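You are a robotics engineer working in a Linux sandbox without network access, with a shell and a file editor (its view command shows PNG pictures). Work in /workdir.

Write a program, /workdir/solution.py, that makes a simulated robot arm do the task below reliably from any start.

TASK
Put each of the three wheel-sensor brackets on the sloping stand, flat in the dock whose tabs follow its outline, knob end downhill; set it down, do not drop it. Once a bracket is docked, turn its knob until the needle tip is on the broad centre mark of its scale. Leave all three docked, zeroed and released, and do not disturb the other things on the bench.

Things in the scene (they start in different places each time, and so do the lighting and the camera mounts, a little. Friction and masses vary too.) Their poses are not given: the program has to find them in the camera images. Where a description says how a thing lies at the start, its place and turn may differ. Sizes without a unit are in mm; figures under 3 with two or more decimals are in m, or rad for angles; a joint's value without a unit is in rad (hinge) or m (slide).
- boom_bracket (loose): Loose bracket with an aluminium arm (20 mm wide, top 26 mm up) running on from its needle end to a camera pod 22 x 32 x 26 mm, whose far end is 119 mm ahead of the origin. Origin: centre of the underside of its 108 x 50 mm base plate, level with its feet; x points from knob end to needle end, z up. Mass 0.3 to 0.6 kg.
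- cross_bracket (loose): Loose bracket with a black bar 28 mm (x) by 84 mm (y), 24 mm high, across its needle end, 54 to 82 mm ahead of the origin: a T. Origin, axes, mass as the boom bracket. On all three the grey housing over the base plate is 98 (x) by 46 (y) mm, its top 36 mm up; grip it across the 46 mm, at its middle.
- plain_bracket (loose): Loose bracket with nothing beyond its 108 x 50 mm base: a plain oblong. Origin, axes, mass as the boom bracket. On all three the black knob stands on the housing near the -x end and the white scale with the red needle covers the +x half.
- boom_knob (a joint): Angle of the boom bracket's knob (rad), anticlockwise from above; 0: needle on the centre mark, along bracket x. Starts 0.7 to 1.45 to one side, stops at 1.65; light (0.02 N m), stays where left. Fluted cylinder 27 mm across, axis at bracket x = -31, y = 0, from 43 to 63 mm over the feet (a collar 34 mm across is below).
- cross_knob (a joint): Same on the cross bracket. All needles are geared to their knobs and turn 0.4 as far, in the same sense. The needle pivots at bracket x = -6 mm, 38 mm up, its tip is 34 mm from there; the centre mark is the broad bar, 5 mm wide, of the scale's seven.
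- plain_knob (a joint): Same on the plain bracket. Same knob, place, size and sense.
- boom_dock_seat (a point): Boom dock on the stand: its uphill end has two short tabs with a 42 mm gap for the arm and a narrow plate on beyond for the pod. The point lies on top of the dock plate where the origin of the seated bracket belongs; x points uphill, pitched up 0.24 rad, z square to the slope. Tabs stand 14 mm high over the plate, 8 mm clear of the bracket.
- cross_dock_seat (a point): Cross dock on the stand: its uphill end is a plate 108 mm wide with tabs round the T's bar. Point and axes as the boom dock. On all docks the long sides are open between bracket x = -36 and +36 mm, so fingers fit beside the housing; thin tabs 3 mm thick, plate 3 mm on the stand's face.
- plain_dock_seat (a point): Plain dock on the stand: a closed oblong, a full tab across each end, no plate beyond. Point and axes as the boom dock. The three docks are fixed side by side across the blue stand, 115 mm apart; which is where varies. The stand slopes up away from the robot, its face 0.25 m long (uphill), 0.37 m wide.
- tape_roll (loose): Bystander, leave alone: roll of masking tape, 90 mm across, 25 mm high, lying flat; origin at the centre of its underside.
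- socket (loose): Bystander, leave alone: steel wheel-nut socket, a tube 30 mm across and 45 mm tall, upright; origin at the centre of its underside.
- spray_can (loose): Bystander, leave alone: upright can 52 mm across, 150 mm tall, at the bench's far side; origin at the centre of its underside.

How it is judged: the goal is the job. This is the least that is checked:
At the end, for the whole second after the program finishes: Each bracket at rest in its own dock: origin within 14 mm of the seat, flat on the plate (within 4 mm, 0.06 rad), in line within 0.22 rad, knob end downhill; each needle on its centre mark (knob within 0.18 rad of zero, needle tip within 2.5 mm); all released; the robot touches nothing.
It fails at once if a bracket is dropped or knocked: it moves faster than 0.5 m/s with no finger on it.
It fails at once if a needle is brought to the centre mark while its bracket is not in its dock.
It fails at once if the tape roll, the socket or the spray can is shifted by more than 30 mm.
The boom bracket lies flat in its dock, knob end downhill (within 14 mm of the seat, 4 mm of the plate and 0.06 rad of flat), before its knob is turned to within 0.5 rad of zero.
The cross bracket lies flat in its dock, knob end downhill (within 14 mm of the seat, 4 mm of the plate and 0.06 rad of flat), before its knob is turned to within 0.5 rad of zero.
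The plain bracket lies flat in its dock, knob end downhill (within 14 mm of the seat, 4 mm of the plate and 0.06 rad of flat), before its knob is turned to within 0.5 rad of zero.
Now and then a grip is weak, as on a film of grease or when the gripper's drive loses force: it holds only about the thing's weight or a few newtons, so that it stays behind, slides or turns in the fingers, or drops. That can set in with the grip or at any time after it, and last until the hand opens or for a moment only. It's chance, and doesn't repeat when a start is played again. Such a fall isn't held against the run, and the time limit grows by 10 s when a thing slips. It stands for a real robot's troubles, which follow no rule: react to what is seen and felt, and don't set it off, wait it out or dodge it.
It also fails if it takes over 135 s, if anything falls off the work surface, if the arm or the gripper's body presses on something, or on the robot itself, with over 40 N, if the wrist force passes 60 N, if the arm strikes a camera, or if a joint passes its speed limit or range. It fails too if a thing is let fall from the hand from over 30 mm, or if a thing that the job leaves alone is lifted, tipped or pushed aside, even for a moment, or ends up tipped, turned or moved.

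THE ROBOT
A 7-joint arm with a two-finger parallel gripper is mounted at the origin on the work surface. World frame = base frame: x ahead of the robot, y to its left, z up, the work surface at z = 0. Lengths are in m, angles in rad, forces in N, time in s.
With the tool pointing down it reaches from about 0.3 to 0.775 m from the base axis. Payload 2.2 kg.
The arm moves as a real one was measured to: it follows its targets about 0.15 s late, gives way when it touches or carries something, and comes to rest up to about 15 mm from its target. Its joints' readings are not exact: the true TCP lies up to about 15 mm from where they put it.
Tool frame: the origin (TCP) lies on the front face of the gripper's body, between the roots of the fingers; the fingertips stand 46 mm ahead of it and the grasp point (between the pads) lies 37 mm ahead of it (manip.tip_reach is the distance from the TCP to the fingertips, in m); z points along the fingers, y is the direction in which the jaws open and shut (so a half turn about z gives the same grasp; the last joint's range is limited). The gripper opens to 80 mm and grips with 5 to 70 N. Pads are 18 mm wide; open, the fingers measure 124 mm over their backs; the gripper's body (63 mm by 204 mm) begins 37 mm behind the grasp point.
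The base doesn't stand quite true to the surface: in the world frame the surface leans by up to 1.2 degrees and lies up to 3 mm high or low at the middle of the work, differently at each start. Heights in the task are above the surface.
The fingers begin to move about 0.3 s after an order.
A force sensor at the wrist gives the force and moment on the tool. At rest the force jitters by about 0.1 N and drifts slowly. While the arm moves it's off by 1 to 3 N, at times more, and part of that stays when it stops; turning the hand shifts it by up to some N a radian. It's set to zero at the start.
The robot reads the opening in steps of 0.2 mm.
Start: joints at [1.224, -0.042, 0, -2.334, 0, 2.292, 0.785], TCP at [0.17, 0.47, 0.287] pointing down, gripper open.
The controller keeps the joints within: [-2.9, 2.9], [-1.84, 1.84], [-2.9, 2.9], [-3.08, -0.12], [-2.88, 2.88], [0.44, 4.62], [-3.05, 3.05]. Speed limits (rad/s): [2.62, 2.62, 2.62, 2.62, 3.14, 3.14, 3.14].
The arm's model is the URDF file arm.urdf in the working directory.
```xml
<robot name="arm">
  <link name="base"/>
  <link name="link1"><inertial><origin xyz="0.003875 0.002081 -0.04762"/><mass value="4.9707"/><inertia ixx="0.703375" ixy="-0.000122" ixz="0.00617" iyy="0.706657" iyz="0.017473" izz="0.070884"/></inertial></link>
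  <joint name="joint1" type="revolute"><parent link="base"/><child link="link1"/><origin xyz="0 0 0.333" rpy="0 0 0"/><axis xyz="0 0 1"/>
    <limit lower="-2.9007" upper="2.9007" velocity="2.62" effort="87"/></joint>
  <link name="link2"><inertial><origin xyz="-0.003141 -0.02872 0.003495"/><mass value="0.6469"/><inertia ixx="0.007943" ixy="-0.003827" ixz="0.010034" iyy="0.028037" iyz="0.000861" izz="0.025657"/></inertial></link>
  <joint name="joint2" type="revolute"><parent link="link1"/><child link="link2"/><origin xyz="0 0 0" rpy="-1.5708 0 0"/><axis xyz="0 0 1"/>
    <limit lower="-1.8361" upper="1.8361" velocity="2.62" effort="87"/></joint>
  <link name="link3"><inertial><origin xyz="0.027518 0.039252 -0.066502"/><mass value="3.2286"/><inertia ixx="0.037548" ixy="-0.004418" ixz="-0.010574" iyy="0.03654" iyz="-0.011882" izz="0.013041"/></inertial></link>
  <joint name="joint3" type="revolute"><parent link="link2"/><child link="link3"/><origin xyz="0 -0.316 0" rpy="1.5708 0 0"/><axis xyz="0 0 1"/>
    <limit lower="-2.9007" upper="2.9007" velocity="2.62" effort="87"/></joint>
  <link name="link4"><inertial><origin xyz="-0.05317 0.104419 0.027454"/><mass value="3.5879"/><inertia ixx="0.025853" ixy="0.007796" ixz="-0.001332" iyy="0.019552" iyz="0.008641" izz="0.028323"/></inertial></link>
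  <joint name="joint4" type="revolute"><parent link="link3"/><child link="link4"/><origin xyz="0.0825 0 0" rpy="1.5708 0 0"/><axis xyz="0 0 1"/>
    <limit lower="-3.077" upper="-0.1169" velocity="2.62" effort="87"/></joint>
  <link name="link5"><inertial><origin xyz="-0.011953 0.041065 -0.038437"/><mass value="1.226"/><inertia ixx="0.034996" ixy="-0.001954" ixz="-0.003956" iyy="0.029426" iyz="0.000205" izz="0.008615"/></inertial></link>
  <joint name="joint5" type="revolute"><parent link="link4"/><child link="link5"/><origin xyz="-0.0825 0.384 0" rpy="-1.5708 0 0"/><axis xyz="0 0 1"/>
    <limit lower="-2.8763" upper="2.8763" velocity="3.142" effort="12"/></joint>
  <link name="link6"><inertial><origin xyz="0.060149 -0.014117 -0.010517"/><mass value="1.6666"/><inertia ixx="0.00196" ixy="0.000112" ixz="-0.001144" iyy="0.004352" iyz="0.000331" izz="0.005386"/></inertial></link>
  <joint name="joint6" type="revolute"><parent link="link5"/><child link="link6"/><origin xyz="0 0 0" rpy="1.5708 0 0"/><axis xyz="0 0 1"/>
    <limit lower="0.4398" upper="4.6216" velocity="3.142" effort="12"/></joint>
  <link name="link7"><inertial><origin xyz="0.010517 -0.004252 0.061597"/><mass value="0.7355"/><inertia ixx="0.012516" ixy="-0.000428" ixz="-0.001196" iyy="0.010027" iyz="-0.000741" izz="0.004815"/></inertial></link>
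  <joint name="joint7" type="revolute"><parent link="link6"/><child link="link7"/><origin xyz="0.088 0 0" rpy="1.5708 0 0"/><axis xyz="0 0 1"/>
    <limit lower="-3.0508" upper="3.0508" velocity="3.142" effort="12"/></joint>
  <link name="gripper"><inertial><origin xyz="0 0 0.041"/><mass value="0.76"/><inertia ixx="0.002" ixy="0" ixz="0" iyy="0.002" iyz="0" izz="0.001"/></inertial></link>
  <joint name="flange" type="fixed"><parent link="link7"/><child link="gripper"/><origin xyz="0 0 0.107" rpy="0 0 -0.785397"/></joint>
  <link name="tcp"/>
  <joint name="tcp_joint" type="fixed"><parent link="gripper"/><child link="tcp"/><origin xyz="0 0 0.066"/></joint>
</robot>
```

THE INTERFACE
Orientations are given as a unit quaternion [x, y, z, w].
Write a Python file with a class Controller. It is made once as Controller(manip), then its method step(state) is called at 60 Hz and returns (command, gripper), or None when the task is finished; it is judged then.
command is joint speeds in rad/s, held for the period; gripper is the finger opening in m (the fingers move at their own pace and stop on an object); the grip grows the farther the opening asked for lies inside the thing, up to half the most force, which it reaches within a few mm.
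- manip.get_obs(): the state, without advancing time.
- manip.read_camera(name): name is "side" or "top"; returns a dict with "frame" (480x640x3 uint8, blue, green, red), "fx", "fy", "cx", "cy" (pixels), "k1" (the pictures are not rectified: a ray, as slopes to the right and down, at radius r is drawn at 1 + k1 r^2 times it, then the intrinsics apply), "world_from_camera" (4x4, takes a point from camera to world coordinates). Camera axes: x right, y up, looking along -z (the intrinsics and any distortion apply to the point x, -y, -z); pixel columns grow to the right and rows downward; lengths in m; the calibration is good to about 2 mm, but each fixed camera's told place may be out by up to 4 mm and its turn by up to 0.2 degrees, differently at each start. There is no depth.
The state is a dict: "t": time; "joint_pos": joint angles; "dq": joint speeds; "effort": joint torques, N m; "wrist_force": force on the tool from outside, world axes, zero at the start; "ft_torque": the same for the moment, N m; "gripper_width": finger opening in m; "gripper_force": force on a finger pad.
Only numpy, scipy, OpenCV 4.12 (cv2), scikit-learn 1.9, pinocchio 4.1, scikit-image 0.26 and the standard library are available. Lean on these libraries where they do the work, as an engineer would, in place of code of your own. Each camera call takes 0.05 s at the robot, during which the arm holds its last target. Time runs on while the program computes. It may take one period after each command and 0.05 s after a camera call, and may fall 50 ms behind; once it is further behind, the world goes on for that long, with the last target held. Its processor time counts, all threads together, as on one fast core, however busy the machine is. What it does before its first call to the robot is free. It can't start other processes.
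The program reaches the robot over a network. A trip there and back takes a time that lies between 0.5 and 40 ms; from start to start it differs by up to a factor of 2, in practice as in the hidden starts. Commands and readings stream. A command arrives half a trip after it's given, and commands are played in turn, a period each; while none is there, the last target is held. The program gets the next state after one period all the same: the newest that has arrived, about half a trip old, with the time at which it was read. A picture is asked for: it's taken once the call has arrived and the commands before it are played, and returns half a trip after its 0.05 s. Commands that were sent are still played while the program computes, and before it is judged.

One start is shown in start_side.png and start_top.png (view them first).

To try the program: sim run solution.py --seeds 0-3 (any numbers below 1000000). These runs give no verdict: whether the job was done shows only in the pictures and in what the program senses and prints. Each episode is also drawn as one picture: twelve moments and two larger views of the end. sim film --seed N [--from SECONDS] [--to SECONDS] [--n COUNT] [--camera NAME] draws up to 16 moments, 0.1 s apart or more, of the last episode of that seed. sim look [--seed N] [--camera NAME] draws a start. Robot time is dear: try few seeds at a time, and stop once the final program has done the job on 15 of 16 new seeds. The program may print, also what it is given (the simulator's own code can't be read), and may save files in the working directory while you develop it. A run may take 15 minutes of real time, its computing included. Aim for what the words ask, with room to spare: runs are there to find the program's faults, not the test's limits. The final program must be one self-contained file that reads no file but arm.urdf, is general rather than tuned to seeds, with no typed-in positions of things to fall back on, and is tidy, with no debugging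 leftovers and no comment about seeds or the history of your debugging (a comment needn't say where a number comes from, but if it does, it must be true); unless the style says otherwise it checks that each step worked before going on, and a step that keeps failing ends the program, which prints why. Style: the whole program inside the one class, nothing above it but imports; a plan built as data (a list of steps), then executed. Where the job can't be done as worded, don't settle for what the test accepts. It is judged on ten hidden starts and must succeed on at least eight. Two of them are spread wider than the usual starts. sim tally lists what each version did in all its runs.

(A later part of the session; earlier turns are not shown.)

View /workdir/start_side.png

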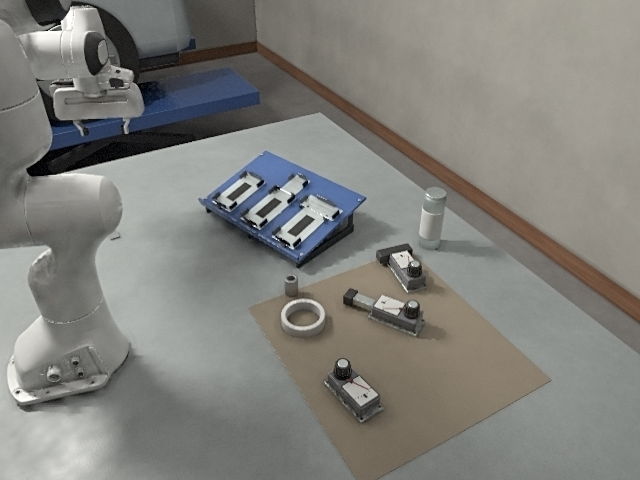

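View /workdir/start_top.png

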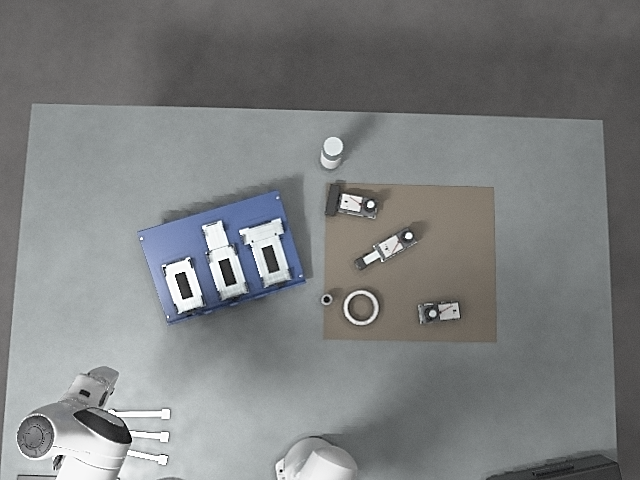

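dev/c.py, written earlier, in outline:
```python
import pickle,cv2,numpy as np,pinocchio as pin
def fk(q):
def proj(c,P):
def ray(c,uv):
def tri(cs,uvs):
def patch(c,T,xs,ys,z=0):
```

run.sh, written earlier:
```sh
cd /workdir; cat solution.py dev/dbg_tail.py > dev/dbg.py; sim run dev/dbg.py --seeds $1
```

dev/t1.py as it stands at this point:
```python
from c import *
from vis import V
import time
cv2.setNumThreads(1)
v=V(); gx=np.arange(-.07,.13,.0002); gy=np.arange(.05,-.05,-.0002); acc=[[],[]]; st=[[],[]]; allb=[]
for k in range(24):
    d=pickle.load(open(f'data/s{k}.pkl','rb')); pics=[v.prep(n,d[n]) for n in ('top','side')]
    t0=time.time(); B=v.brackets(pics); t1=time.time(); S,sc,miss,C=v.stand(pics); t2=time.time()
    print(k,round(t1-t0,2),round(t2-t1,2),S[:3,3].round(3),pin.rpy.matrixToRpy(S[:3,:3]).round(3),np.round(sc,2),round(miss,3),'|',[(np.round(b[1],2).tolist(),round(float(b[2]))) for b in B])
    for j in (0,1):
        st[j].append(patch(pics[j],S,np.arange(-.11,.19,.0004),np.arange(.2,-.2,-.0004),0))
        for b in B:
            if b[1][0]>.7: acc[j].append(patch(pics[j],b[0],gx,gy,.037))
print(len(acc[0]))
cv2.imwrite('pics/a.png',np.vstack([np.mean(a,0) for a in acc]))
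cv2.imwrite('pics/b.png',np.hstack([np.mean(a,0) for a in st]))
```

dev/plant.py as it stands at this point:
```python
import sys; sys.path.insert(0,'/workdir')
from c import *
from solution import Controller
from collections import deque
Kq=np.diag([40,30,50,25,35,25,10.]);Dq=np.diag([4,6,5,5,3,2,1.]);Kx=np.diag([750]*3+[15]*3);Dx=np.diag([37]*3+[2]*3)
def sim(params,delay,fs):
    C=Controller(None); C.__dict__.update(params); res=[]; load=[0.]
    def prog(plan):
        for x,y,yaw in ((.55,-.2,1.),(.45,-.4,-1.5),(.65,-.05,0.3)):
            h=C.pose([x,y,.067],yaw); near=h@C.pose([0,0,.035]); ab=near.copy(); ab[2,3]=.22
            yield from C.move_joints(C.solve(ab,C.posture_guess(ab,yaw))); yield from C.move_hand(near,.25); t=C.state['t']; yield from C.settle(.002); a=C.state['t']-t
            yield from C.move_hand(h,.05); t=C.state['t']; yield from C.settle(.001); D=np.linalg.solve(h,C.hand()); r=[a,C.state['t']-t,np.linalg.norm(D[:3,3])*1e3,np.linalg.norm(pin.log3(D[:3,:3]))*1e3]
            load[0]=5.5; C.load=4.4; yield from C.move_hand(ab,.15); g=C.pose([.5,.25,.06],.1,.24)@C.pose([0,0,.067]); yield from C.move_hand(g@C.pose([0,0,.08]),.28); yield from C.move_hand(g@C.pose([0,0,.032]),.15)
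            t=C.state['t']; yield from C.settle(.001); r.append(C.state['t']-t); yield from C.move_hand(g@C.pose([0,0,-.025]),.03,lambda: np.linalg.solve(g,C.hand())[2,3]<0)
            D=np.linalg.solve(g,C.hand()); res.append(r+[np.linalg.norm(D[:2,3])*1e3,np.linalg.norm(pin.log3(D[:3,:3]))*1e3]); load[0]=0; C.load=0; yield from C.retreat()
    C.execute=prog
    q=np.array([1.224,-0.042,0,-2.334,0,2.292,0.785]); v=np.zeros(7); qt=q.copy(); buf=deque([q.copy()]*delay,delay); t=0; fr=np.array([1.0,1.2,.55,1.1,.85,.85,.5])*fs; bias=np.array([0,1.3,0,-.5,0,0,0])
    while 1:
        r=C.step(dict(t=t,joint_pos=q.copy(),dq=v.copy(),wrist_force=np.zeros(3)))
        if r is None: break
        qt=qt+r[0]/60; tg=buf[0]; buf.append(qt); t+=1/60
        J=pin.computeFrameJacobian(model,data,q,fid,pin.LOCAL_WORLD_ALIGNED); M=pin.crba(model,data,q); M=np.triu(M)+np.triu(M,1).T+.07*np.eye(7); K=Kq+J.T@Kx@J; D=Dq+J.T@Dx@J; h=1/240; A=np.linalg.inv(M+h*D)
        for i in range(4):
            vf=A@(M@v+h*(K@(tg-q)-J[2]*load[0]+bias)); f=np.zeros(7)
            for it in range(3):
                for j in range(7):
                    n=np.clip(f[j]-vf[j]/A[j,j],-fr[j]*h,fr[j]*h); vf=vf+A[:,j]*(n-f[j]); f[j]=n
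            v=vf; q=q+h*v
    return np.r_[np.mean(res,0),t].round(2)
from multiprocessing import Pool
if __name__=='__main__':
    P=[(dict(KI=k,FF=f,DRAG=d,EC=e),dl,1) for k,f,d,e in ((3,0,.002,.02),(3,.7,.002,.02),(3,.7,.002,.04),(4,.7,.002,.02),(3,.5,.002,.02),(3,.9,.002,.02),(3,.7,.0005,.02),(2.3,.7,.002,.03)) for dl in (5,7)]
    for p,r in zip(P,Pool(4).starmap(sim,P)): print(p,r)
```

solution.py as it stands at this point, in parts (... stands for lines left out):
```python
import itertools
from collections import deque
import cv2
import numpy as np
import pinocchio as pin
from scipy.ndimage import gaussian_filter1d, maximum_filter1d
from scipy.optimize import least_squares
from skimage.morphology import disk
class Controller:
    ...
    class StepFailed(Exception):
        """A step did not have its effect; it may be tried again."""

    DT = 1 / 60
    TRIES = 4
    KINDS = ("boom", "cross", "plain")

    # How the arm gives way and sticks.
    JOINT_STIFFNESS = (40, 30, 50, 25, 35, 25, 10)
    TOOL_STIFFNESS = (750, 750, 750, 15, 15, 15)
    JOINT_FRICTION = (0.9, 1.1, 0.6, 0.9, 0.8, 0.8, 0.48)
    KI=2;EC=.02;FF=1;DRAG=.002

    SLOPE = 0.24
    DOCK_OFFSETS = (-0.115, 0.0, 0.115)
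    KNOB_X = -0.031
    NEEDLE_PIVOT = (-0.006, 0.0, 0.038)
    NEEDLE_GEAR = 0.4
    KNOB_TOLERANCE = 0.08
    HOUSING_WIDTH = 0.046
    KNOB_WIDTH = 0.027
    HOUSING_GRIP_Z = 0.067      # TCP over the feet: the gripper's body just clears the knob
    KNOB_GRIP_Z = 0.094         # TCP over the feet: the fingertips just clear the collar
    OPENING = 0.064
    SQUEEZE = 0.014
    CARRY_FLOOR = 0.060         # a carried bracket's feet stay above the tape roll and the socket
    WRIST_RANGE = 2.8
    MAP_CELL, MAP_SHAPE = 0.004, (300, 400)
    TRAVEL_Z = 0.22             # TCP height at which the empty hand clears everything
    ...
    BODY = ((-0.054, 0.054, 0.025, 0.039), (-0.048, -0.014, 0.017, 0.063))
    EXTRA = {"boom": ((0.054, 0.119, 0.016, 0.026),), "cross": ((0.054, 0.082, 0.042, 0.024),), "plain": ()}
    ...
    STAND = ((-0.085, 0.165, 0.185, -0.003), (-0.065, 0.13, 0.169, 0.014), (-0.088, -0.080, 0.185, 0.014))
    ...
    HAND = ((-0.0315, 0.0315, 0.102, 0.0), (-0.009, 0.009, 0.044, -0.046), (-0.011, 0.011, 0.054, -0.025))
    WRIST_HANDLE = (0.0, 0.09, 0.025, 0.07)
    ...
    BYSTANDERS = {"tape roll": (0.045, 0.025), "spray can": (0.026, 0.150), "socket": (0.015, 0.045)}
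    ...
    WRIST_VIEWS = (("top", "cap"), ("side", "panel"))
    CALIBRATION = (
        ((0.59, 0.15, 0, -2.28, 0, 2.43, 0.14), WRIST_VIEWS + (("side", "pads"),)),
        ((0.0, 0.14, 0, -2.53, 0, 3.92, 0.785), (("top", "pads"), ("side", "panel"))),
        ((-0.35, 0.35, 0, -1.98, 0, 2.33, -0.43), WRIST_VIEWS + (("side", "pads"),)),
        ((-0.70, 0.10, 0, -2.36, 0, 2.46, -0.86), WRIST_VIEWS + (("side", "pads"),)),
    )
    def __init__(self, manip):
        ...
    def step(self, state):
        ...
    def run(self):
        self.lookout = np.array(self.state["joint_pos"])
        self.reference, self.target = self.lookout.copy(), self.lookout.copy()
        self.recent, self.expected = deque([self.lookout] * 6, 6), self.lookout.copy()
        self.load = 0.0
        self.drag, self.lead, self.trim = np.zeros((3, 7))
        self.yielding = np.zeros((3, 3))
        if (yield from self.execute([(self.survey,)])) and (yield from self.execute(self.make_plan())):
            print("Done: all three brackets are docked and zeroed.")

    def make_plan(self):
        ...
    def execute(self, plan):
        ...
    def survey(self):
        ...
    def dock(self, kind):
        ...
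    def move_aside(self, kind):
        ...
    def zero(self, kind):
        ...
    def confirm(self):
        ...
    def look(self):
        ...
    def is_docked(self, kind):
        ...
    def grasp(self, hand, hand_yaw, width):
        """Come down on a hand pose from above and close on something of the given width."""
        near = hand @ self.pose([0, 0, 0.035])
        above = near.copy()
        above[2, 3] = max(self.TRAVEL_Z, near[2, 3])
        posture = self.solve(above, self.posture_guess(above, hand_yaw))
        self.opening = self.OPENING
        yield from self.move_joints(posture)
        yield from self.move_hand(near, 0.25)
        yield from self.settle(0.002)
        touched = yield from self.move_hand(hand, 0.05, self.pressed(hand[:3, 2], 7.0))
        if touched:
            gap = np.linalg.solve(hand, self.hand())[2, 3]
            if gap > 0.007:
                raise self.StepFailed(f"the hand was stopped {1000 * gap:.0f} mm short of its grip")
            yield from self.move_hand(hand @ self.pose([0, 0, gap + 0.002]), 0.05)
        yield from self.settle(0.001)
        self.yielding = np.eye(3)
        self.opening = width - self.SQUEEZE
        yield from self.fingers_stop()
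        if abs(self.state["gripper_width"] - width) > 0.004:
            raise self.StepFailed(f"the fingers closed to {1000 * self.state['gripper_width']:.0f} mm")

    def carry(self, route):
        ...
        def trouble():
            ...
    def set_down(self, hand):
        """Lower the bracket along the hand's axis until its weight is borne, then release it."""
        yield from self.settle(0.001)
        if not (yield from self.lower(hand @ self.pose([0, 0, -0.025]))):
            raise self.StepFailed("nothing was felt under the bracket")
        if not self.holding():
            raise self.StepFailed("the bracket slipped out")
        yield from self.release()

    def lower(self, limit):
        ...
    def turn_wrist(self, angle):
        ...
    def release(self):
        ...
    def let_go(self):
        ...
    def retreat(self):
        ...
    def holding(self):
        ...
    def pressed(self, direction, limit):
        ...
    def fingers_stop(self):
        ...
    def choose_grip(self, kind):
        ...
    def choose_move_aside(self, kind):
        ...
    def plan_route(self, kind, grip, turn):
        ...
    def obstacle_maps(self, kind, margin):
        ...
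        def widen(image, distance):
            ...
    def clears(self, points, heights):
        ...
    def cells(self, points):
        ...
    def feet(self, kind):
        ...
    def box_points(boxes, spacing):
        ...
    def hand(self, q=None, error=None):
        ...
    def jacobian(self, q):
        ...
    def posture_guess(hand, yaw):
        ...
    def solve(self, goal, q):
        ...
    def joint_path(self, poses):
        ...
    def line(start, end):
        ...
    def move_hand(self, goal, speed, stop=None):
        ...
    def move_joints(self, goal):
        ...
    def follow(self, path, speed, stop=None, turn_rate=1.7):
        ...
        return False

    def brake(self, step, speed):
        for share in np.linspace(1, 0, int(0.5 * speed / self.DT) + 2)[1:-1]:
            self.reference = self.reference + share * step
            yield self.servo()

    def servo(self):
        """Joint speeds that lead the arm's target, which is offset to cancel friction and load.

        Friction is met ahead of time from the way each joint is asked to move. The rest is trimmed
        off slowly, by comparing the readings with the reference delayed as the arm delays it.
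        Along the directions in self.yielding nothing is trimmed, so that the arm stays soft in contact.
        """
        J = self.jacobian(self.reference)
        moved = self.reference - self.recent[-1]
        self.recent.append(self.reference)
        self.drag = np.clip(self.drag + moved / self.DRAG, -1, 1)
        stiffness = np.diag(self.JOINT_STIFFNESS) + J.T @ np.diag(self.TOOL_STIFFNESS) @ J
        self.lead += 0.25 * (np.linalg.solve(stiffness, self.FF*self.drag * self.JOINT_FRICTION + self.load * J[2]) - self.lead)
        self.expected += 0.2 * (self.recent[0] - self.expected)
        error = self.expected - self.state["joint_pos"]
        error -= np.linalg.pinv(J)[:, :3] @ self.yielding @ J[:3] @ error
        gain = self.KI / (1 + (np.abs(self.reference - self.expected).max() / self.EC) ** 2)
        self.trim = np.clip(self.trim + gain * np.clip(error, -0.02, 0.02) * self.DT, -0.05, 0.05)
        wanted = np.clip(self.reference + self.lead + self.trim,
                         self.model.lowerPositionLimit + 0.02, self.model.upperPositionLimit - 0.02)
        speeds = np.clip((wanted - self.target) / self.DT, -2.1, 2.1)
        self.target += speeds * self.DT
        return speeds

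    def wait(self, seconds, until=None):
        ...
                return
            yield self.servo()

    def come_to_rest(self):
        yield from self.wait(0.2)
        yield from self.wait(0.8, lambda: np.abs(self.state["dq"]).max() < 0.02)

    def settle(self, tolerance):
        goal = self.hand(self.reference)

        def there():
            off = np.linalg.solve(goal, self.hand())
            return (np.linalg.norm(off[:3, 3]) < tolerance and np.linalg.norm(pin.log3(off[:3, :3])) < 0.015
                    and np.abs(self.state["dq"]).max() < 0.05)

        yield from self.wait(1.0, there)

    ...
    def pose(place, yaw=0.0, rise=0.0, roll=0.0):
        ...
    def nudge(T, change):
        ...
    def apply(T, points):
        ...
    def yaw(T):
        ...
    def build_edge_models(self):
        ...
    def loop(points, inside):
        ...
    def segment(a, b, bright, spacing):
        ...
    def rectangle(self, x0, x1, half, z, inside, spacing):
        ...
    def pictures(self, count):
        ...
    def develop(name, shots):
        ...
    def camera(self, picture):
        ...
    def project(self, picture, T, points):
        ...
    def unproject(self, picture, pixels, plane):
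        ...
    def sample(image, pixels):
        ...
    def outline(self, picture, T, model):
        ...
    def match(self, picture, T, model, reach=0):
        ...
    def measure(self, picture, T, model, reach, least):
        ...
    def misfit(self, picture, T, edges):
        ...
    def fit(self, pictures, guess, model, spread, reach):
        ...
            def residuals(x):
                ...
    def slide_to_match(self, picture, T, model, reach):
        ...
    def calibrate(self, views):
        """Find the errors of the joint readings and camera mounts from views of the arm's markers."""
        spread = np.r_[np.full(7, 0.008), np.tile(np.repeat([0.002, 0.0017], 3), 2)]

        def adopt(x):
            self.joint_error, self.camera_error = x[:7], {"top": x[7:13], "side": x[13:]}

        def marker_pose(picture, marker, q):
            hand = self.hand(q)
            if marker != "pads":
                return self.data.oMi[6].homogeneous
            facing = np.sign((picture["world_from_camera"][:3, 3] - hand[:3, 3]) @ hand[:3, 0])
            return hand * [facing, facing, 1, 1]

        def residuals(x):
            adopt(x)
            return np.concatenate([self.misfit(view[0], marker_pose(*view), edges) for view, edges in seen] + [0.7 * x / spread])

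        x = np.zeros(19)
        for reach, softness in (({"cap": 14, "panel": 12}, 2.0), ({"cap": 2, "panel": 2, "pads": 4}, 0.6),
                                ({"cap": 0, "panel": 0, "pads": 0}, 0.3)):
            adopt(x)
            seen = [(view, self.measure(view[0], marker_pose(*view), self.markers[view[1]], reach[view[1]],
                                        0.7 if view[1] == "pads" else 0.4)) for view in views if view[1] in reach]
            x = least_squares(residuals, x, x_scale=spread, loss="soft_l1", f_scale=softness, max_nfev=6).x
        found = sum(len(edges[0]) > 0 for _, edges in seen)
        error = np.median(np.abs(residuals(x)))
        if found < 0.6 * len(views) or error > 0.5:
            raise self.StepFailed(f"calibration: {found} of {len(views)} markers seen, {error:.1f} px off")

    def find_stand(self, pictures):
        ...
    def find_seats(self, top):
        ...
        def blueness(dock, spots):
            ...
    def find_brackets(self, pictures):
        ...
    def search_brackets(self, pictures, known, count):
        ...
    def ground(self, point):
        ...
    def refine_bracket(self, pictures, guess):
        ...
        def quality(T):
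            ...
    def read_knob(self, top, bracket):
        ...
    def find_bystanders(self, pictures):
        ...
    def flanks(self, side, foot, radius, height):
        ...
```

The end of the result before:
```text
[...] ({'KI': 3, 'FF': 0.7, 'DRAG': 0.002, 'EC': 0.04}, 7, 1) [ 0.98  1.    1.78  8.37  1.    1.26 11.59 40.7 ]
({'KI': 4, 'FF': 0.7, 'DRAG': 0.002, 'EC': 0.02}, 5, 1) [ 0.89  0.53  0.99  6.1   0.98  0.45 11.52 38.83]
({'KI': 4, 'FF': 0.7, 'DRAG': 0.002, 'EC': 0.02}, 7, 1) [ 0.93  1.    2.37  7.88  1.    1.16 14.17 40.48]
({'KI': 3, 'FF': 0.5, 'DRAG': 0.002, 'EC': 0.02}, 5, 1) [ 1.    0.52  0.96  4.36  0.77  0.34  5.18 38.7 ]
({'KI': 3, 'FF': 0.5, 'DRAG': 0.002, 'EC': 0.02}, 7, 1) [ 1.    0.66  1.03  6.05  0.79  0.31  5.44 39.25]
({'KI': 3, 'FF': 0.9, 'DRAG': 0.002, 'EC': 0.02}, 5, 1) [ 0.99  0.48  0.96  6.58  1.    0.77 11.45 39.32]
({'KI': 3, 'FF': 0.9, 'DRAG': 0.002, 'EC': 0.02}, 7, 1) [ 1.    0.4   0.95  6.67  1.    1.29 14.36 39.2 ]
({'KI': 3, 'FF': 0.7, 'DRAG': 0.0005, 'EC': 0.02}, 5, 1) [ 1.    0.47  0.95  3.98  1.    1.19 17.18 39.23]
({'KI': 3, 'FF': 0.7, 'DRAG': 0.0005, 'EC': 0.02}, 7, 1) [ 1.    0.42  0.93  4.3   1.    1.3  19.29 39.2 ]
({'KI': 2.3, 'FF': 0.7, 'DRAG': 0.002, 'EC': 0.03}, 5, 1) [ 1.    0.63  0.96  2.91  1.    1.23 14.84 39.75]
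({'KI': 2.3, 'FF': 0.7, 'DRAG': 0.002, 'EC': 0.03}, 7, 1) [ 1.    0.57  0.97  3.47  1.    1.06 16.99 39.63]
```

```bash
cd /workdir; cat > dev/ed.py <<'E'
s=open('/workdir/solution.py').read()
def rep(a,b):
    global s
    assert s.count(a)==1,(s.count(a),a)
    s=s.replace(a,b)
def between(a,b,new):
    global s
    i=s.index(a); j=s.index(b,i); s=s[:i]+new+s[j:]
def save(): open('/workdir/solution.py','w').write(s)
E
cd dev; python - <<'E'
from ed import *
between("    def servo(self)","        wanted =",'''    def servo(self):
        """Joint speeds that lead the arm's target, which is trimmed to cancel friction and load.

        The trim integrates the gap between the readings and the reference, delayed as the arm delays
        it. It rests during fast moves, and along the directions in self.yielding, so that contact stays soft.
        """
        self.recent.append(self.reference)
        self.expected += 0.2 * (self.recent[0] - self.expected)
        error = self.expected - self.state["joint_pos"]
        J = self.jacobian(self.reference)
        error -= np.linalg.pinv(J)[:, :3] @ self.yielding @ J[:3] @ error
        gain = 3.0 / (1 + (np.abs(self.reference - self.expected).max() / 0.02) ** 2)
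        self.trim = np.clip(self.trim + gain * np.clip(error, -0.02, 0.02) * self.DT, -0.05, 0.05)
''')
rep("self.reference + self.lead + self.trim","self.reference + self.trim")
between("    # How the arm gives","    SLOPE =","")
rep("        self.load = 0.0\n        self.drag, self.lead, self.trim = np.zeros((3, 7))\n","        self.trim = np.zeros(7)\n")
rep("        yield from self.settle(0.002)\n","        yield from self.settle(0.004)\n")
rep("np.linalg.norm(pin.log3(off[:3, :3])) < 0.015","np.linalg.norm(pin.log3(off[:3, :3])) < 10 * tolerance")
rep("        yield from self.settle(0.001)\n        self.yielding","        yield from self.settle(0.0015)\n        self.yielding")
rep("        yield from self.settle(0.001)\n        if not","        yield from self.settle(0.002)\n        if not")
rep('''        yield from self.wait(0.2)
        yield from self.wait(0.8, lambda: np.abs(self.state["dq"]).max() < 0.02)
''','''        """Hold the target still, so that the readings stay true while pictures are taken."""
        for tick in range(60):
            if tick > 12 and np.abs(self.state["dq"]).max() < 0.01:
                break
            yield np.zeros(7)
        self.recent.extend([self.reference] * 6)
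        self.expected = self.reference.copy()
''')
rep("if found < 0.6 * len(views) or error > 0.5:","if found < 0.6 * len(views) or error > 0.5 or np.abs(x / spread).max() > 6:")
rep("[:25]]","[:120]]")
save()
E
cd ..; time bash dev/run.sh 0
```

```text
seed 0: ran (105.52 s, 1.51 s of it while the program computed)
  peaks (forces smoothed over 0.04 s; joint_speed as a share of its limit): {'wrist_N': 12.6, 'joint_speed': 0.63}
  printed:
    6.7 TAG 1799215761696381602 je [-1.5  9.  -0.5 -5.8 17.6 -7.1  1.2]
    6.7 boom [ 0.482 -0.293 -0.002] [-0.   -0.01 -2.88] k0.98 | cross [ 0.584 -0.018 -0.001] [-0.01 -0.01 -1.72] k-0.97 | plain [ 0.49  -0.446 -0.004] [-0.   -0.    2.62] k0.98
    6.7 stand [0.406 0.257 0.063] [ 0.01  -0.223  0.003] can [ 0.806 -0.045 -0.002]
    13.3   grasped [-0.2  0.8 -0.2] [ 0.008  0.    -0.   ] 0.0459 35.0
    13.9 s: dock cross, try 1: the bracket slipped out
    17.8 boom [ 0.482 -0.293 -0.002] [-0.   -0.01 -2.88] k0.98 | cross [ 0.591 -0.019 -0.001] [-0.   -0.   -1.73] k-0.96 | plain [ 0.49  -0.446 -0.004] [-0.   -0.    2.62] k0.99
    22.6   grasped [-0.5  0.6  1. ] [ 0.007  0.003 -0.001] 0.0459 34.9
    23.2 s: dock cross, try 2: the bracket slipped out
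    27.1 boom [ 0.482 -0.293 -0.002] [-0.   -0.01 -2.88] k0.98 | cross [ 0.596 -0.02  -0.   ] [-0.   -0.   -1.75] k-0.98 | plain [ 0.49  -0.446 -0.004] [-0.   -0.    2.62] k0.98
    31.9   grasped [0.1 0.7 0.9] [ 0.007  0.001 -0.007] 0.0459 34.9
    37.2   lowered True [-1.8 -0.3 -1.8] [ 0.001 -0.007  0.001] 0.0459
    40.2 boom [ 0.482 -0.293 -0.002] [-0.   -0.01 -2.88] k0.98 | cross IN [-1.6  1.4 -0.4] [ 0.04 -0.    0.01] k-1.07 | plain [ 0.49  -0.446 -0.004] [-0.   -0.    2.62] k0.99
    45.9   grasped [ 0.7 -0.6 -0.3] [-0.006 -0.006 -0.   ] 0.0459 34.9
    52.2   lowered True [ 0.7 -0.  -2. ] [-0.001  0.001  0.   ] 0.0459
    56.0 boom IN [-1.7  0.2 -1. ] [0.   0.   0.01] k0.90 | cross IN [-1.6  1.3  0.1] [ 0.03  0.   -0.  ] k-1.08 | plain [ 0.49  -0.446 -0.004] [-0.   -0.    2.62] k0.99
    61.7   grasped [ 0.8 -0.2 -0.1] [-0.001 -0.006 -0.001] 0.0459 34.8
    69.1   lowered True [ 0.2  0.  -1.9] [-0.  0.  0.] 0.0459
    72.7 boom IN [-2.7  0.1  0.1] [0.01 0.03 0.01] k0.88 | cross IN [-1.6  1.3  0.2] [ 0.03  0.   -0.  ] k-1.08 | plain IN [-0.9  0.6 -0.3] [0.01 0.   0.03] k0.89
    77.9   grasped [-0.6  0.1 -1.4] [0.001 0.    0.007] 0.0261 35.0
    83.7 boom IN [-2.6  0.1  0.1] [0.   0.03 0.01] k0.88 | cross IN [-1.8  2.5  0.1] [ 0.03  0.   -0.01] k-0.01 | plain IN [-0.8  0.3 -0.3] [ 0.01 -0.    0.03] k0.90
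    89.0   grasped [ 2.1  0.3 -1.2] [ 0.003 -0.004 -0.002] 0.0261 34.9
    93.8 boom IN [-3.1  0.7  0.1] [-0.    0.02 -0.01] k0.06 | cross IN [-1.8  2.5  0.1] [ 0.03  0.   -0.01] k-0.00 | plain IN [-0.8  0.3 -0.4] [ 0.01 -0.    0.03] k0.89
    98.9   grasped [ 1.7  0.5 -1.5] [ 0.003 -0.002 -0.001] 0.0263 35.0
    103.8 boom IN [-3.1  0.8  0.2] [-0.    0.02 -0.01] k0.06 | cross IN [-1.8  2.5  0.1] [ 0.03  0.   -0.02] k-0.00 | plain IN [-1.   0.8 -0.4] [0.   0.   0.03] k0.01
    Done: all three brackets are docked and zeroed.
seed 0 drawn, picture: /workdir/pics/film_72_0.png
1 run

real	1m52.504s
user	0m0.036s
sys	0m0.011s
```

```bash
cd /workdir; cat > dev/pl.py <<'E'
import sys,glob; sys.path.insert(0,'/workdir')
from c import *
from solution import Controller
R=pickle.load(open(sorted(glob.glob('runs/*%s*.pkl'%sys.argv[1]))[-1],'rb')); C=Controller(None); C.joint_error=R['je']
log=[l for l in R['log'] if float(sys.argv[2])<=l[0]['t']<=float(sys.argv[3])]
t=[l[0]['t'] for l in log]; H=np.array([C.hand(l[0]['joint_pos'])[:3,3] for l in log]); Hr=np.array([C.hand(l[1])[:3,3] for l in log])
plot([('z',t,np.c_[H[:,2],Hr[:,2]]),('err',t,np.clip(H-Hr,-.01,.01)),('F',t,[l[0]['wrist_force'] for l in log]),('M',t,[l[0]['ft_torque'] for l in log]),('w',t,[(l[0]['gripper_width'],l[3],l[0]['gripper_force']/1000) for l in log])],'pics/b.png',H=180)
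E
python dev/pl.py 1799215761 8 40; sim film --seed 0 --from 13 --to 14.5 --n 8 --camera side
```

View /workdir/pics/b.png

View /workdir/pics/film_72_0.png

```text
picture: /workdir/pics/part_0_0.png
```

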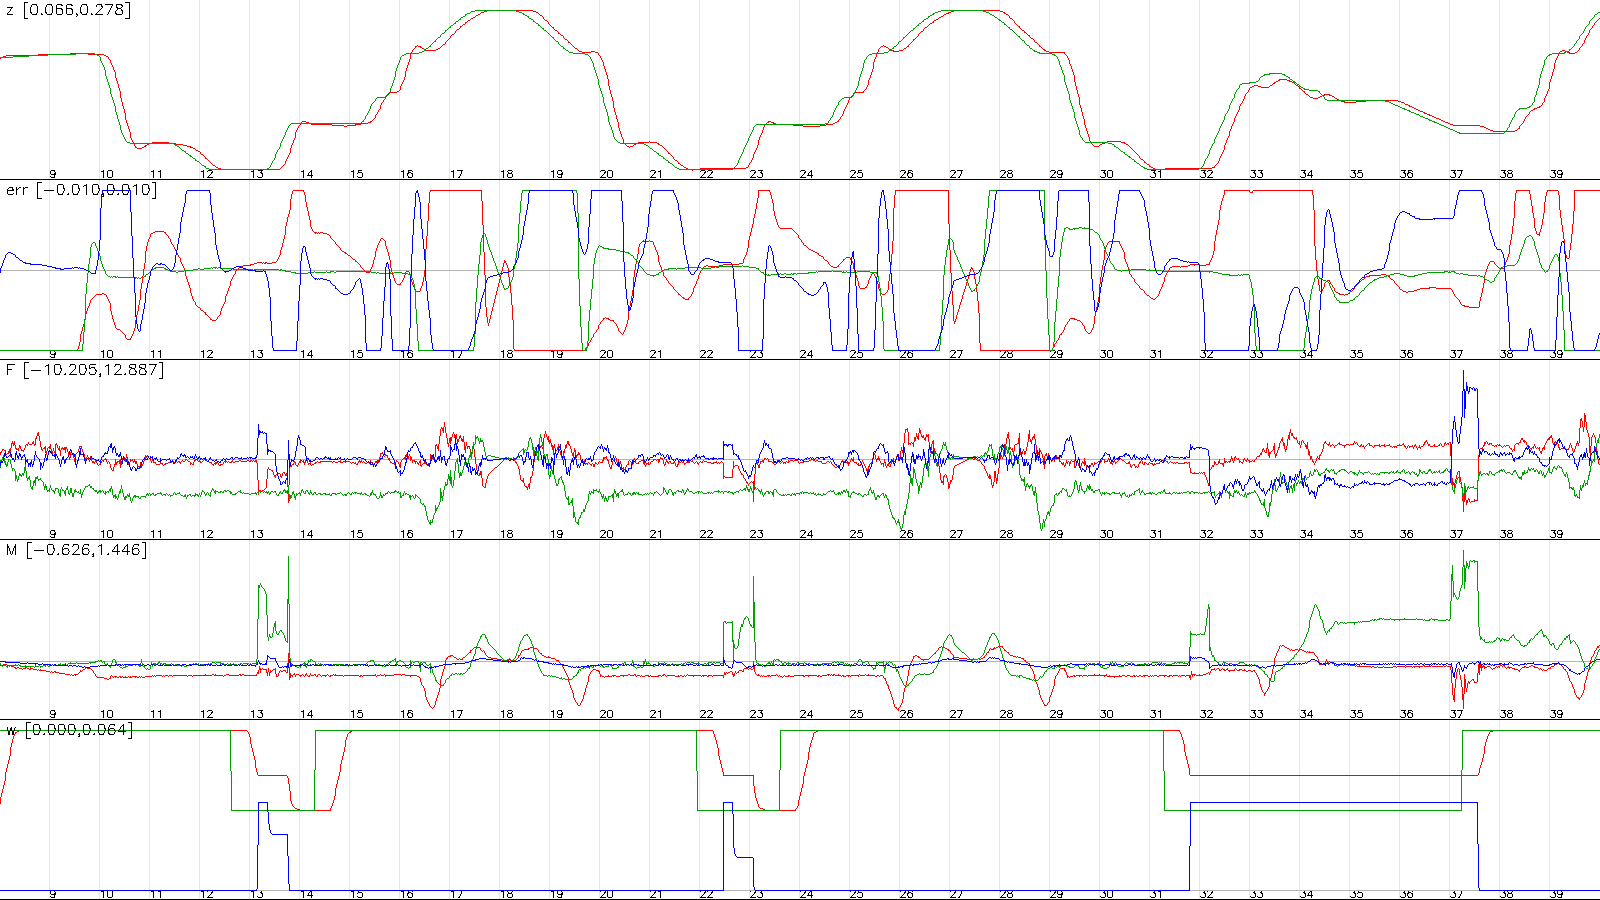

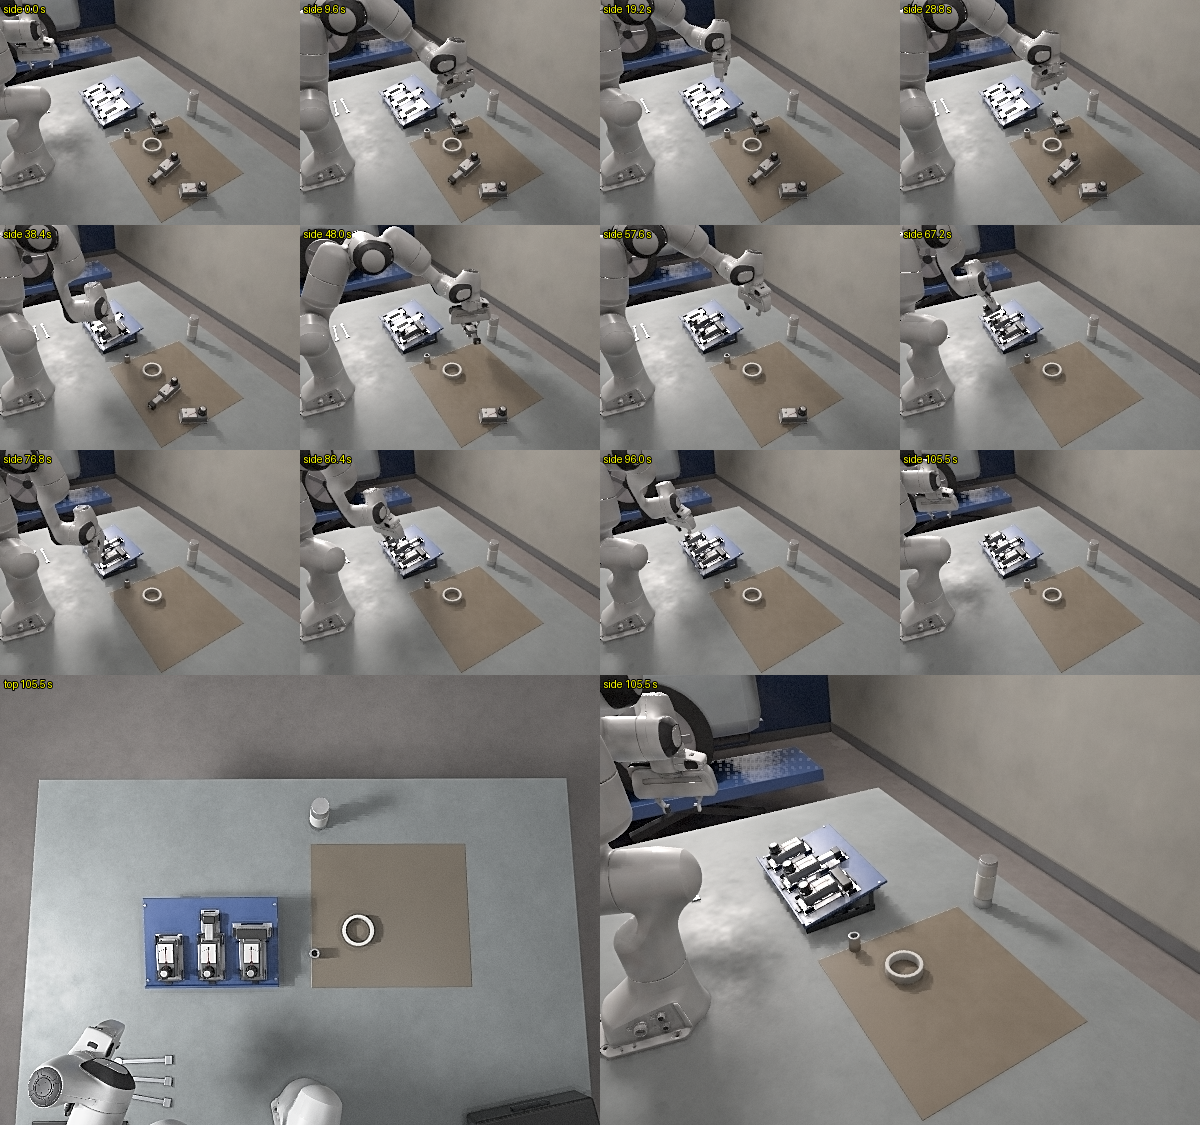

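```bash
cd /workdir; cat > dev/nd.py <<'E'
import sys,glob; sys.path.insert(0,'/workdir')
from c import *
from solution import Controller
R=pickle.load(open(sorted(glob.glob('runs/*%s*.pkl'%sys.argv[1]))[-1],'rb')); C=Controller(None); C.camera_error=R['ce']; C.stand=R['stand']
P=[(R['pics'][i],R['pics'][i+1]) for i in range(0,len(R['pics']),2) if len(R['pics'][i][2])>1]
rows=[]
for a,b in (P[0],P[-4],P[-1]):
    pics=[C.develop(n,sh) for st,n,sh in (a,b)]; C.brackets={}; C.find_brackets(pics); row=[]
    for p in pics:
      for k in C.KINDS:
        T=C.brackets[k]; g=np.stack(np.meshgrid(np.arange(-.014,.05,.0002),np.arange(.028,-.028,-.0002),[.0375]),-1)[:,:,0]
        uv=C.project(p,T,g).astype(np.float32); im=cv2.remap(p['frame'],uv,None,cv2.INTER_CUBIC); an=C.knobs[k]*.4
        for r in (0,.01,.02,.03,.04): cv2.circle(im,(int((.008+r*np.cos(an))/.0002),int((.028-r*np.sin(an))/.0002)),2,(0,255,0),-1)
        row.append(im)
    rows.append(np.hstack(row))
cv2.imwrite('pics/a.png',np.clip(np.vstack(rows),0,255).astype(np.uint8))
cv2.imwrite('pics/c.png',cv2.resize(P[-1][0][2][0]['frame'][260:330,150:290],None,fx=12,fy=12,interpolation=cv2.INTER_NEAREST))
E
python dev/nd.py 1799215761
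```

View /workdir/pics/a.png

View /workdir/pics/c.png

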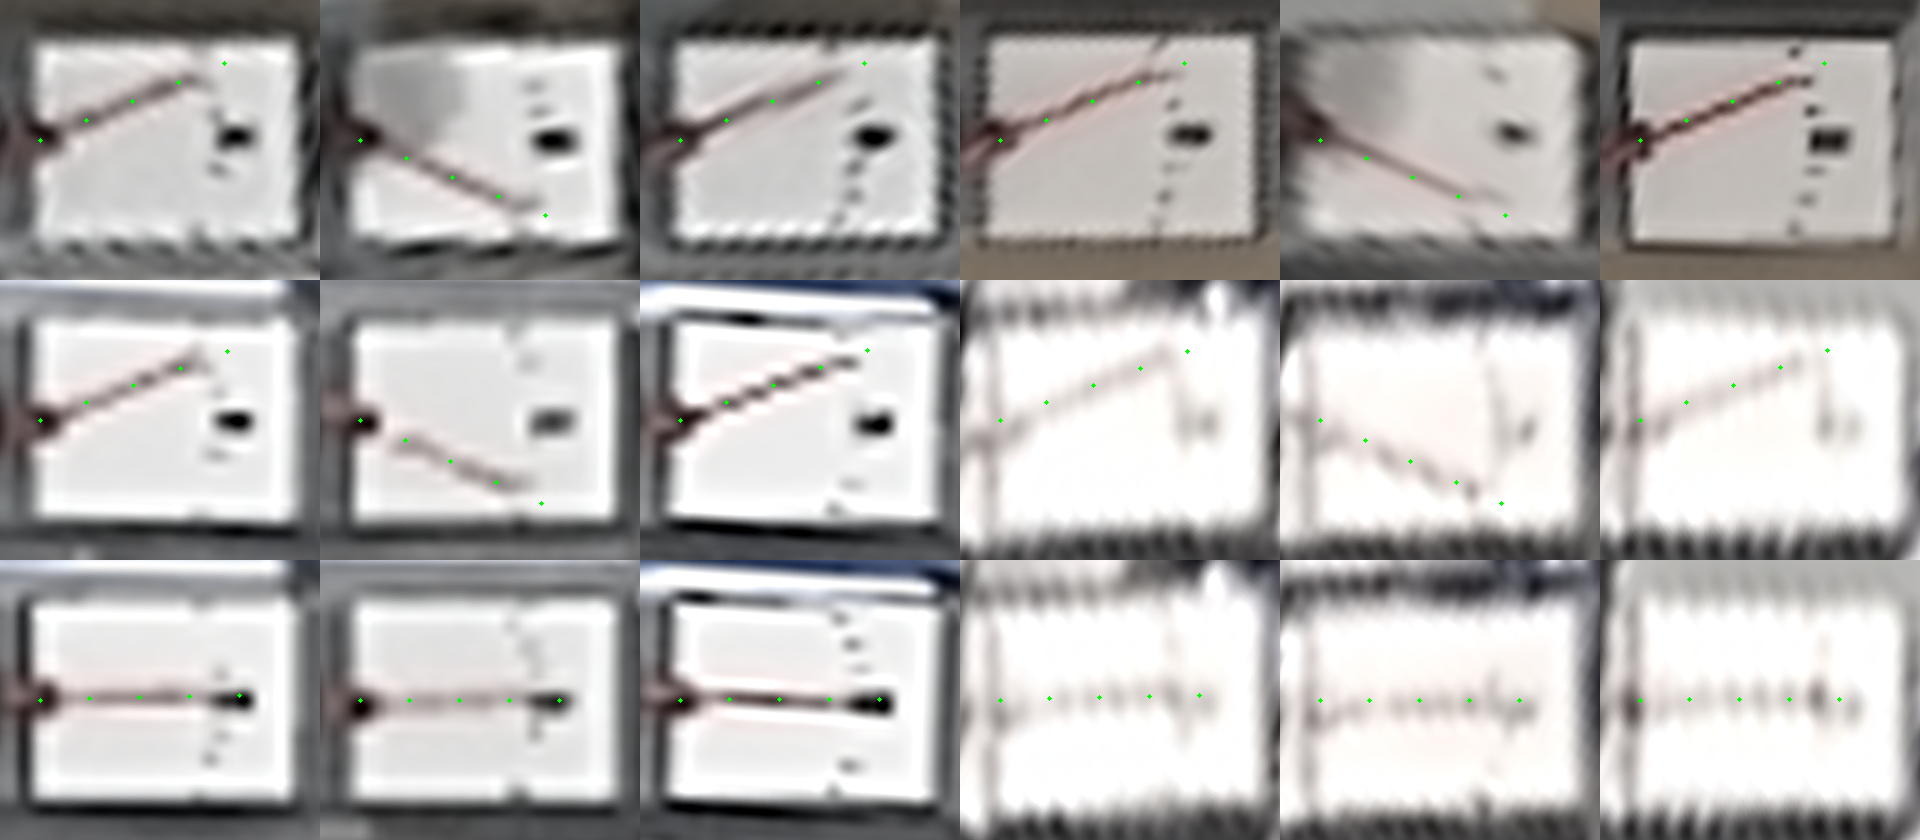

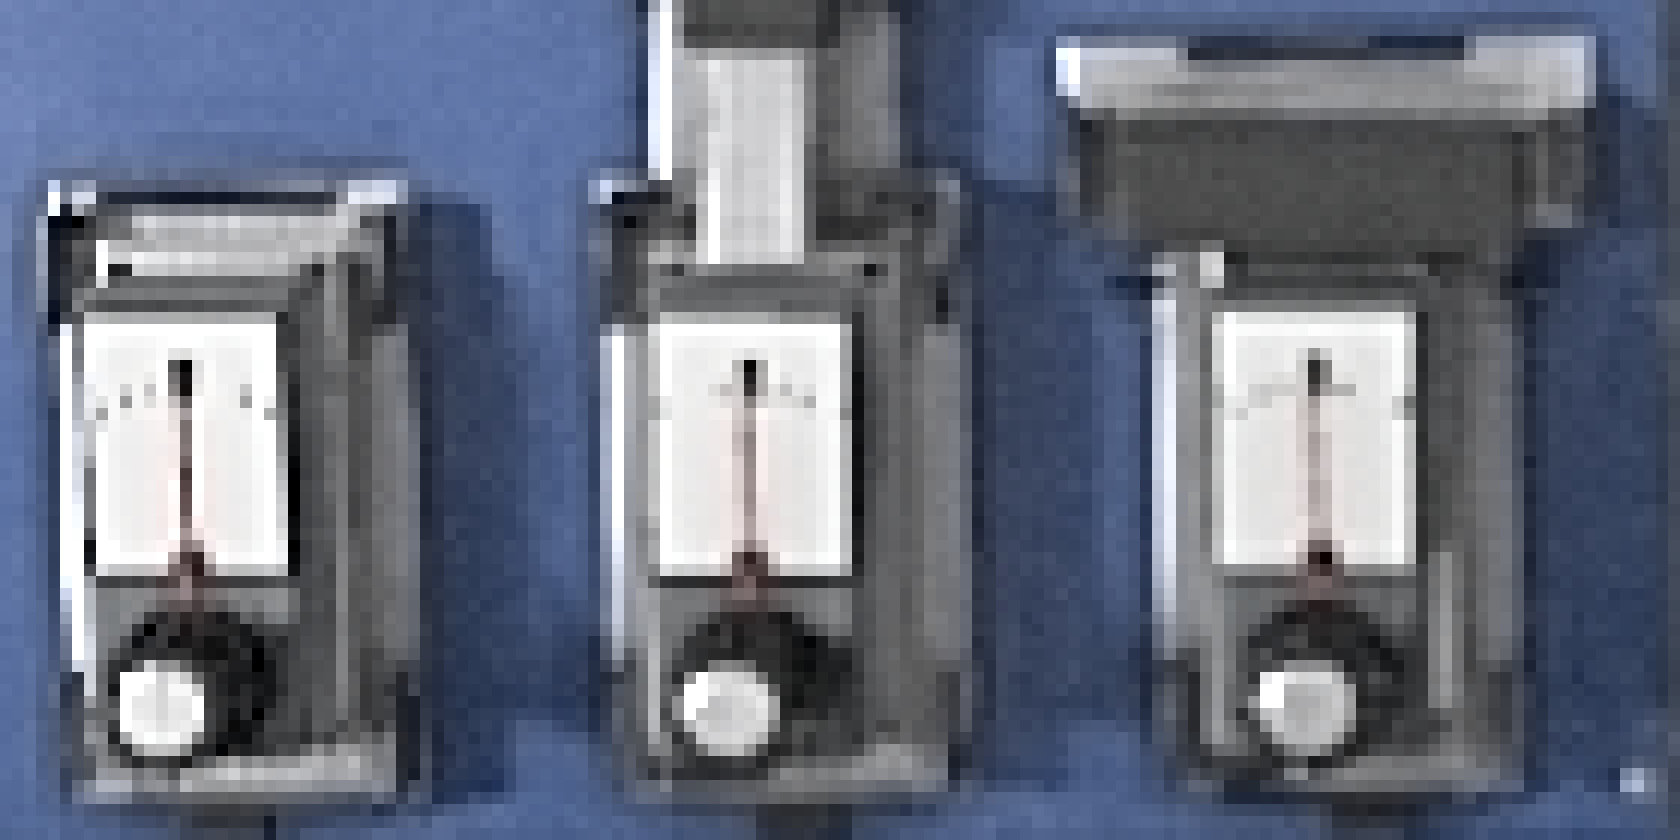

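```bash
cd /workdir; cat > dev/t5.py <<'E'
import sys; sys.path.insert(0,'/workdir')
from c import *
from solution import Controller
out=[]
def read(C,p,T0,z,r0=.010,r1=.029):
    T=C.fit([p],T0,C.dial,[0.008,0.008,1e-4,0.02,0.02,0.05],4)
    angles=np.linspace(-0.72,0.72,145); along=np.c_[np.cos(angles),np.sin(angles),0*angles][:,None]
    needle=np.array([-.006,0,z])+np.linspace(r0,r1,20)[:,None]*along; aside=.003*np.cross([0,0,1],along)
    l,m,r=(C.sample(p['grey'],C.project(p,T,needle+k*aside)) for k in (1,0,-1)); ridge=((l+r)/2-m).mean(1)
    w=np.clip(ridge-.5*ridge.max(),0,None)*(abs(angles-angles[ridge.argmax()])<.15); a=angles@w/w.sum()
    v=np.linalg.solve(T,C.camera(p)[:,3])[:3]; 
    return a/.4,ridge.max(),C.match(p,T,C.dial)[0],(v[1]*np.cos(a)-v[0]*np.sin(a))/v[2],v[0]/v[2]
for k in range(64):
    C=Controller(None); d=pickle.load(open(f'data/s{k}.pkl','rb')); pics=[C.develop(n,d[n][:2]) for n in ('top','side')]
    C.find_stand(pics); C.find_brackets(pics)
    for n,T in C.brackets.items(): out.append([C.knobs[n],C.yaw(T),*read(C,pics[0],T,.038),*read(C,pics[1],T,.038),*read(C,pics[0],T,.038,.016,.031)])
o=np.array(out); np.save('data/nd.npy',o)
ok=(o[:,9]>.7)&(o[:,8]>.5); d=o[:,7]-o[:,2]; print(ok.mean(),np.percentile(abs(d[ok]),[50,68,90,97,100]))
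ok&=abs(d)<.3; A=np.c_[o[:,10]-o[:,5],np.ones(len(o)),o[:,2],o[:,11]*np.sign(o[:,2])]; x=np.linalg.lstsq(A[ok],d[ok])[0]; print(x,(d-A@x)[ok].std())
al=abs(np.sin(2*o[:,1]))<.15; print(al.sum(),(d-A@x)[ok&al].std(),(d-A@x)[ok&~al].std(), (o[:,7]-A@x-o[:,12])[ok].std(),(o[:,0]-o[:,2]).std())
print(np.sort(abs(o[:,0]))[[0,1,2,3,5,-5,-3,-2,-1]])
E
python dev/t5.py
cd dev; python - <<'E'
from ed import *
between("    def servo(self)","        speeds = np.clip(",'''    def servo(self):
        """Joint speeds that move the arm's target so that the soft arm follows the reference.

        The target leads the smoothed reference by the stretch that inertia, damping, friction and load
        call for. What is left is trimmed off slowly, except along the directions in self.yielding,
        so that the arm stays soft in contact.
        """
        rate = self.RATE
        acceleration = rate ** 2 * (self.reference - self.smooth) - 2 * rate * self.velocity
        self.velocity = self.velocity + acceleration * self.DT
        self.smooth = self.smooth + self.velocity * self.DT
        self.recent.append(self.smooth)
        self.drag = np.clip(self.drag + self.velocity * self.DT / 0.002, -1, 1)
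        J = self.jacobian(self.smooth)
        stiffness, damping = (np.diag(joints) + J.T @ np.diag(tool) @ J for joints, tool in (self.STIFFNESS, self.DAMPING))
        torque = (self.FA*pin.crba(self.model, self.data, self.smooth) @ acceleration + damping @ self.velocity
                  + self.FF * self.drag * self.FRICTION + self.load * J[2])
        self.lead += 0.5 * (np.linalg.solve(stiffness, torque) - self.lead)

        error = self.recent[0] - self.state["joint_pos"]
        error -= np.linalg.pinv(J)[:, :3] @ self.yielding @ J[:3] @ error
        gain = self.KI / (1 + (np.abs(self.smooth - self.recent[0]).max() / 0.015) ** 2)
        self.trim = np.clip(self.trim + gain * np.clip(error, -0.02, 0.02) * self.DT, -0.05, 0.05)
        wanted = np.clip(self.smooth + self.lead + self.trim,
                         self.model.lowerPositionLimit + 0.02, self.model.upperPositionLimit - 0.02)
''')
rep('''        self.recent, self.expected = deque([self.lookout] * 6, 6), self.lookout.copy()
        self.trim = np.zeros(7)
''','''        self.smooth, self.recent = self.lookout.copy(), deque([self.lookout] * 7, 7)
        self.velocity, self.drag, self.lead, self.trim = np.zeros((4, 7))
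        self.load = 0.0
''')
between('''        for tick in range(60):''',"    def settle",'''        yield from self.wait(0.25)
        for tick in range(60):
            if tick > 6 and np.abs(self.state["dq"]).max() < 0.01:
                return
            yield np.zeros(7)

''')
rep("    SLOPE = 0.24\n",'''    # How the arm gives way: (in the joints, at the tool), and the joints' friction.
    STIFFNESS = ((40, 30, 50, 25, 35, 25, 10), (750, 750, 750, 15, 15, 15))
    DAMPING = ((4, 6, 5, 5, 3, 2, 1), (37, 37, 37, 2, 2, 2))
    FRICTION = (0.9, 1.1, 0.6, 0.9, 0.8, 0.8, 0.48)
    KI=3;FF=.8;FA=1;RATE=20

    SLOPE = 0.24
''')
save()
s=open('plant.py').read()
a=s.index("    P=[("); b=s.index("    for p,r")
s=s[:a]+"    P=[(dict(KI=k,FF=f,FA=a,RATE=r),dl,fs) for k,f,a,r in ((2.5,.9,1,20),(2.5,.6,1,20),(2.5,0,1,20),(2.5,.9,0,20),(1.5,.9,1,20),(2.5,.9,1,12)) for dl,fs in ((5,1),(7,.75))]\n"+s[b:]
s=s.replace("load=[0.]","load=[0.]; dev=[0,0]; vm=[0]").replace("        qt=qt+r[0]/60;","""        hh=C.hand(q); hr=C.hand(C.reference); vm[0]=max(vm[0],abs(v).max())
        if hh[2,3]<.19 and hh[1,3]<0 and (load[0]==0 or hr[2,3]<.2199) and hh[2,2]>.999: dev[int(load[0]>0)]=max(dev[int(load[0]>0)],np.linalg.norm((hh-hr)[:2,3])*1e3 if np.linalg.norm((hh-hr)[:2,3])<.03 and abs(C.velocity[0])<.01 else 0)
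        qt=qt+r[0]/60;""").replace("np.mean(res,0),t]","np.mean(res,0),t,dev,vm]")
open('plant.py','w').write(s)
E
cd ..; OMP_NUM_THREADS=1 python dev/plant.py
```

```text
0.921875 [0.0435 0.0704 0.1207 0.1491 2.6005]
[-0.0153  0.0041  0.0019  0.044 ] 0.060969563246541215
17 0.05466242311889926 0.06156121462079137 0.06281635296330548 0.010240334063033955
[0.5944 0.6606 0.6741 0.6781 0.705  1.3855 1.437  1.4668 1.4944]
({'KI': 2.5, 'FF': 0.9, 'FA': 1, 'RATE': 20}, 5, 1) [ 0.1   0.12  0.81  4.    0.91  0.08  1.11 35.2   1.45  3.2   1.57]
({'KI': 2.5, 'FF': 0.9, 'FA': 1, 'RATE': 20}, 7, 0.75) [ 0.24  0.12  0.59  4.69  1.    0.58 10.01 35.93  1.71  2.11  1.57]
({'KI': 2.5, 'FF': 0.6, 'FA': 1, 'RATE': 20}, 5, 1) [ 0.1   0.11  0.89  2.39  0.42  0.32  1.58 33.67  1.56  5.25  1.57]
({'KI': 2.5, 'FF': 0.6, 'FA': 1, 'RATE': 20}, 7, 0.75) [ 0.13  0.12  0.35  2.71  0.47  0.09  0.37 33.93  1.04  3.56  1.57]
({'KI': 2.5, 'FF': 0, 'FA': 1, 'RATE': 20}, 5, 1) [ 0.38  0.21  0.97  2.33  0.94  0.68  2.42 36.38  4.04  9.75  1.57]
({'KI': 2.5, 'FF': 0, 'FA': 1, 'RATE': 20}, 7, 0.75) [ 0.13  0.12  0.39  0.52  0.6   0.1   0.47 34.33  3.36  7.74  1.57]
({'KI': 2.5, 'FF': 0.9, 'FA': 0, 'RATE': 20}, 5, 1) [ 0.98  0.81  0.68  5.54  1.    1.15 13.63 40.35  6.7   3.85  1.57]
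({'KI': 2.5, 'FF': 0.9, 'FA': 0, 'RATE': 20}, 7, 0.75) [ 0.92  0.38  0.84  2.99  1.    0.83  7.46 38.8   6.64  2.25  1.57]
({'KI': 1.5, 'FF': 0.9, 'FA': 1, 'RATE': 20}, 5, 1) [ 0.1   0.41  0.71  4.07  1.    0.29  1.61 36.38  1.01  2.98  1.57]
({'KI': 1.5, 'FF': 0.9, 'FA': 1, 'RATE': 20}, 7, 0.75) [ 0.43  0.32  0.62  8.1   1.    0.54  6.52 37.15  2.27  2.23  1.57]
({'KI': 2.5, 'FF': 0.9, 'FA': 1, 'RATE': 12}, 5, 1) [ 0.51  0.24  0.98  2.48  0.42  0.15  0.78 35.48  1.83  3.22  1.55]
({'KI': 2.5, 'FF': 0.9, 'FA': 1, 'RATE': 12}, 7, 0.75) [ 0.27  0.17  0.75  2.76  0.57  0.2   1.58 35.    1.33  2.33  1.55]
```

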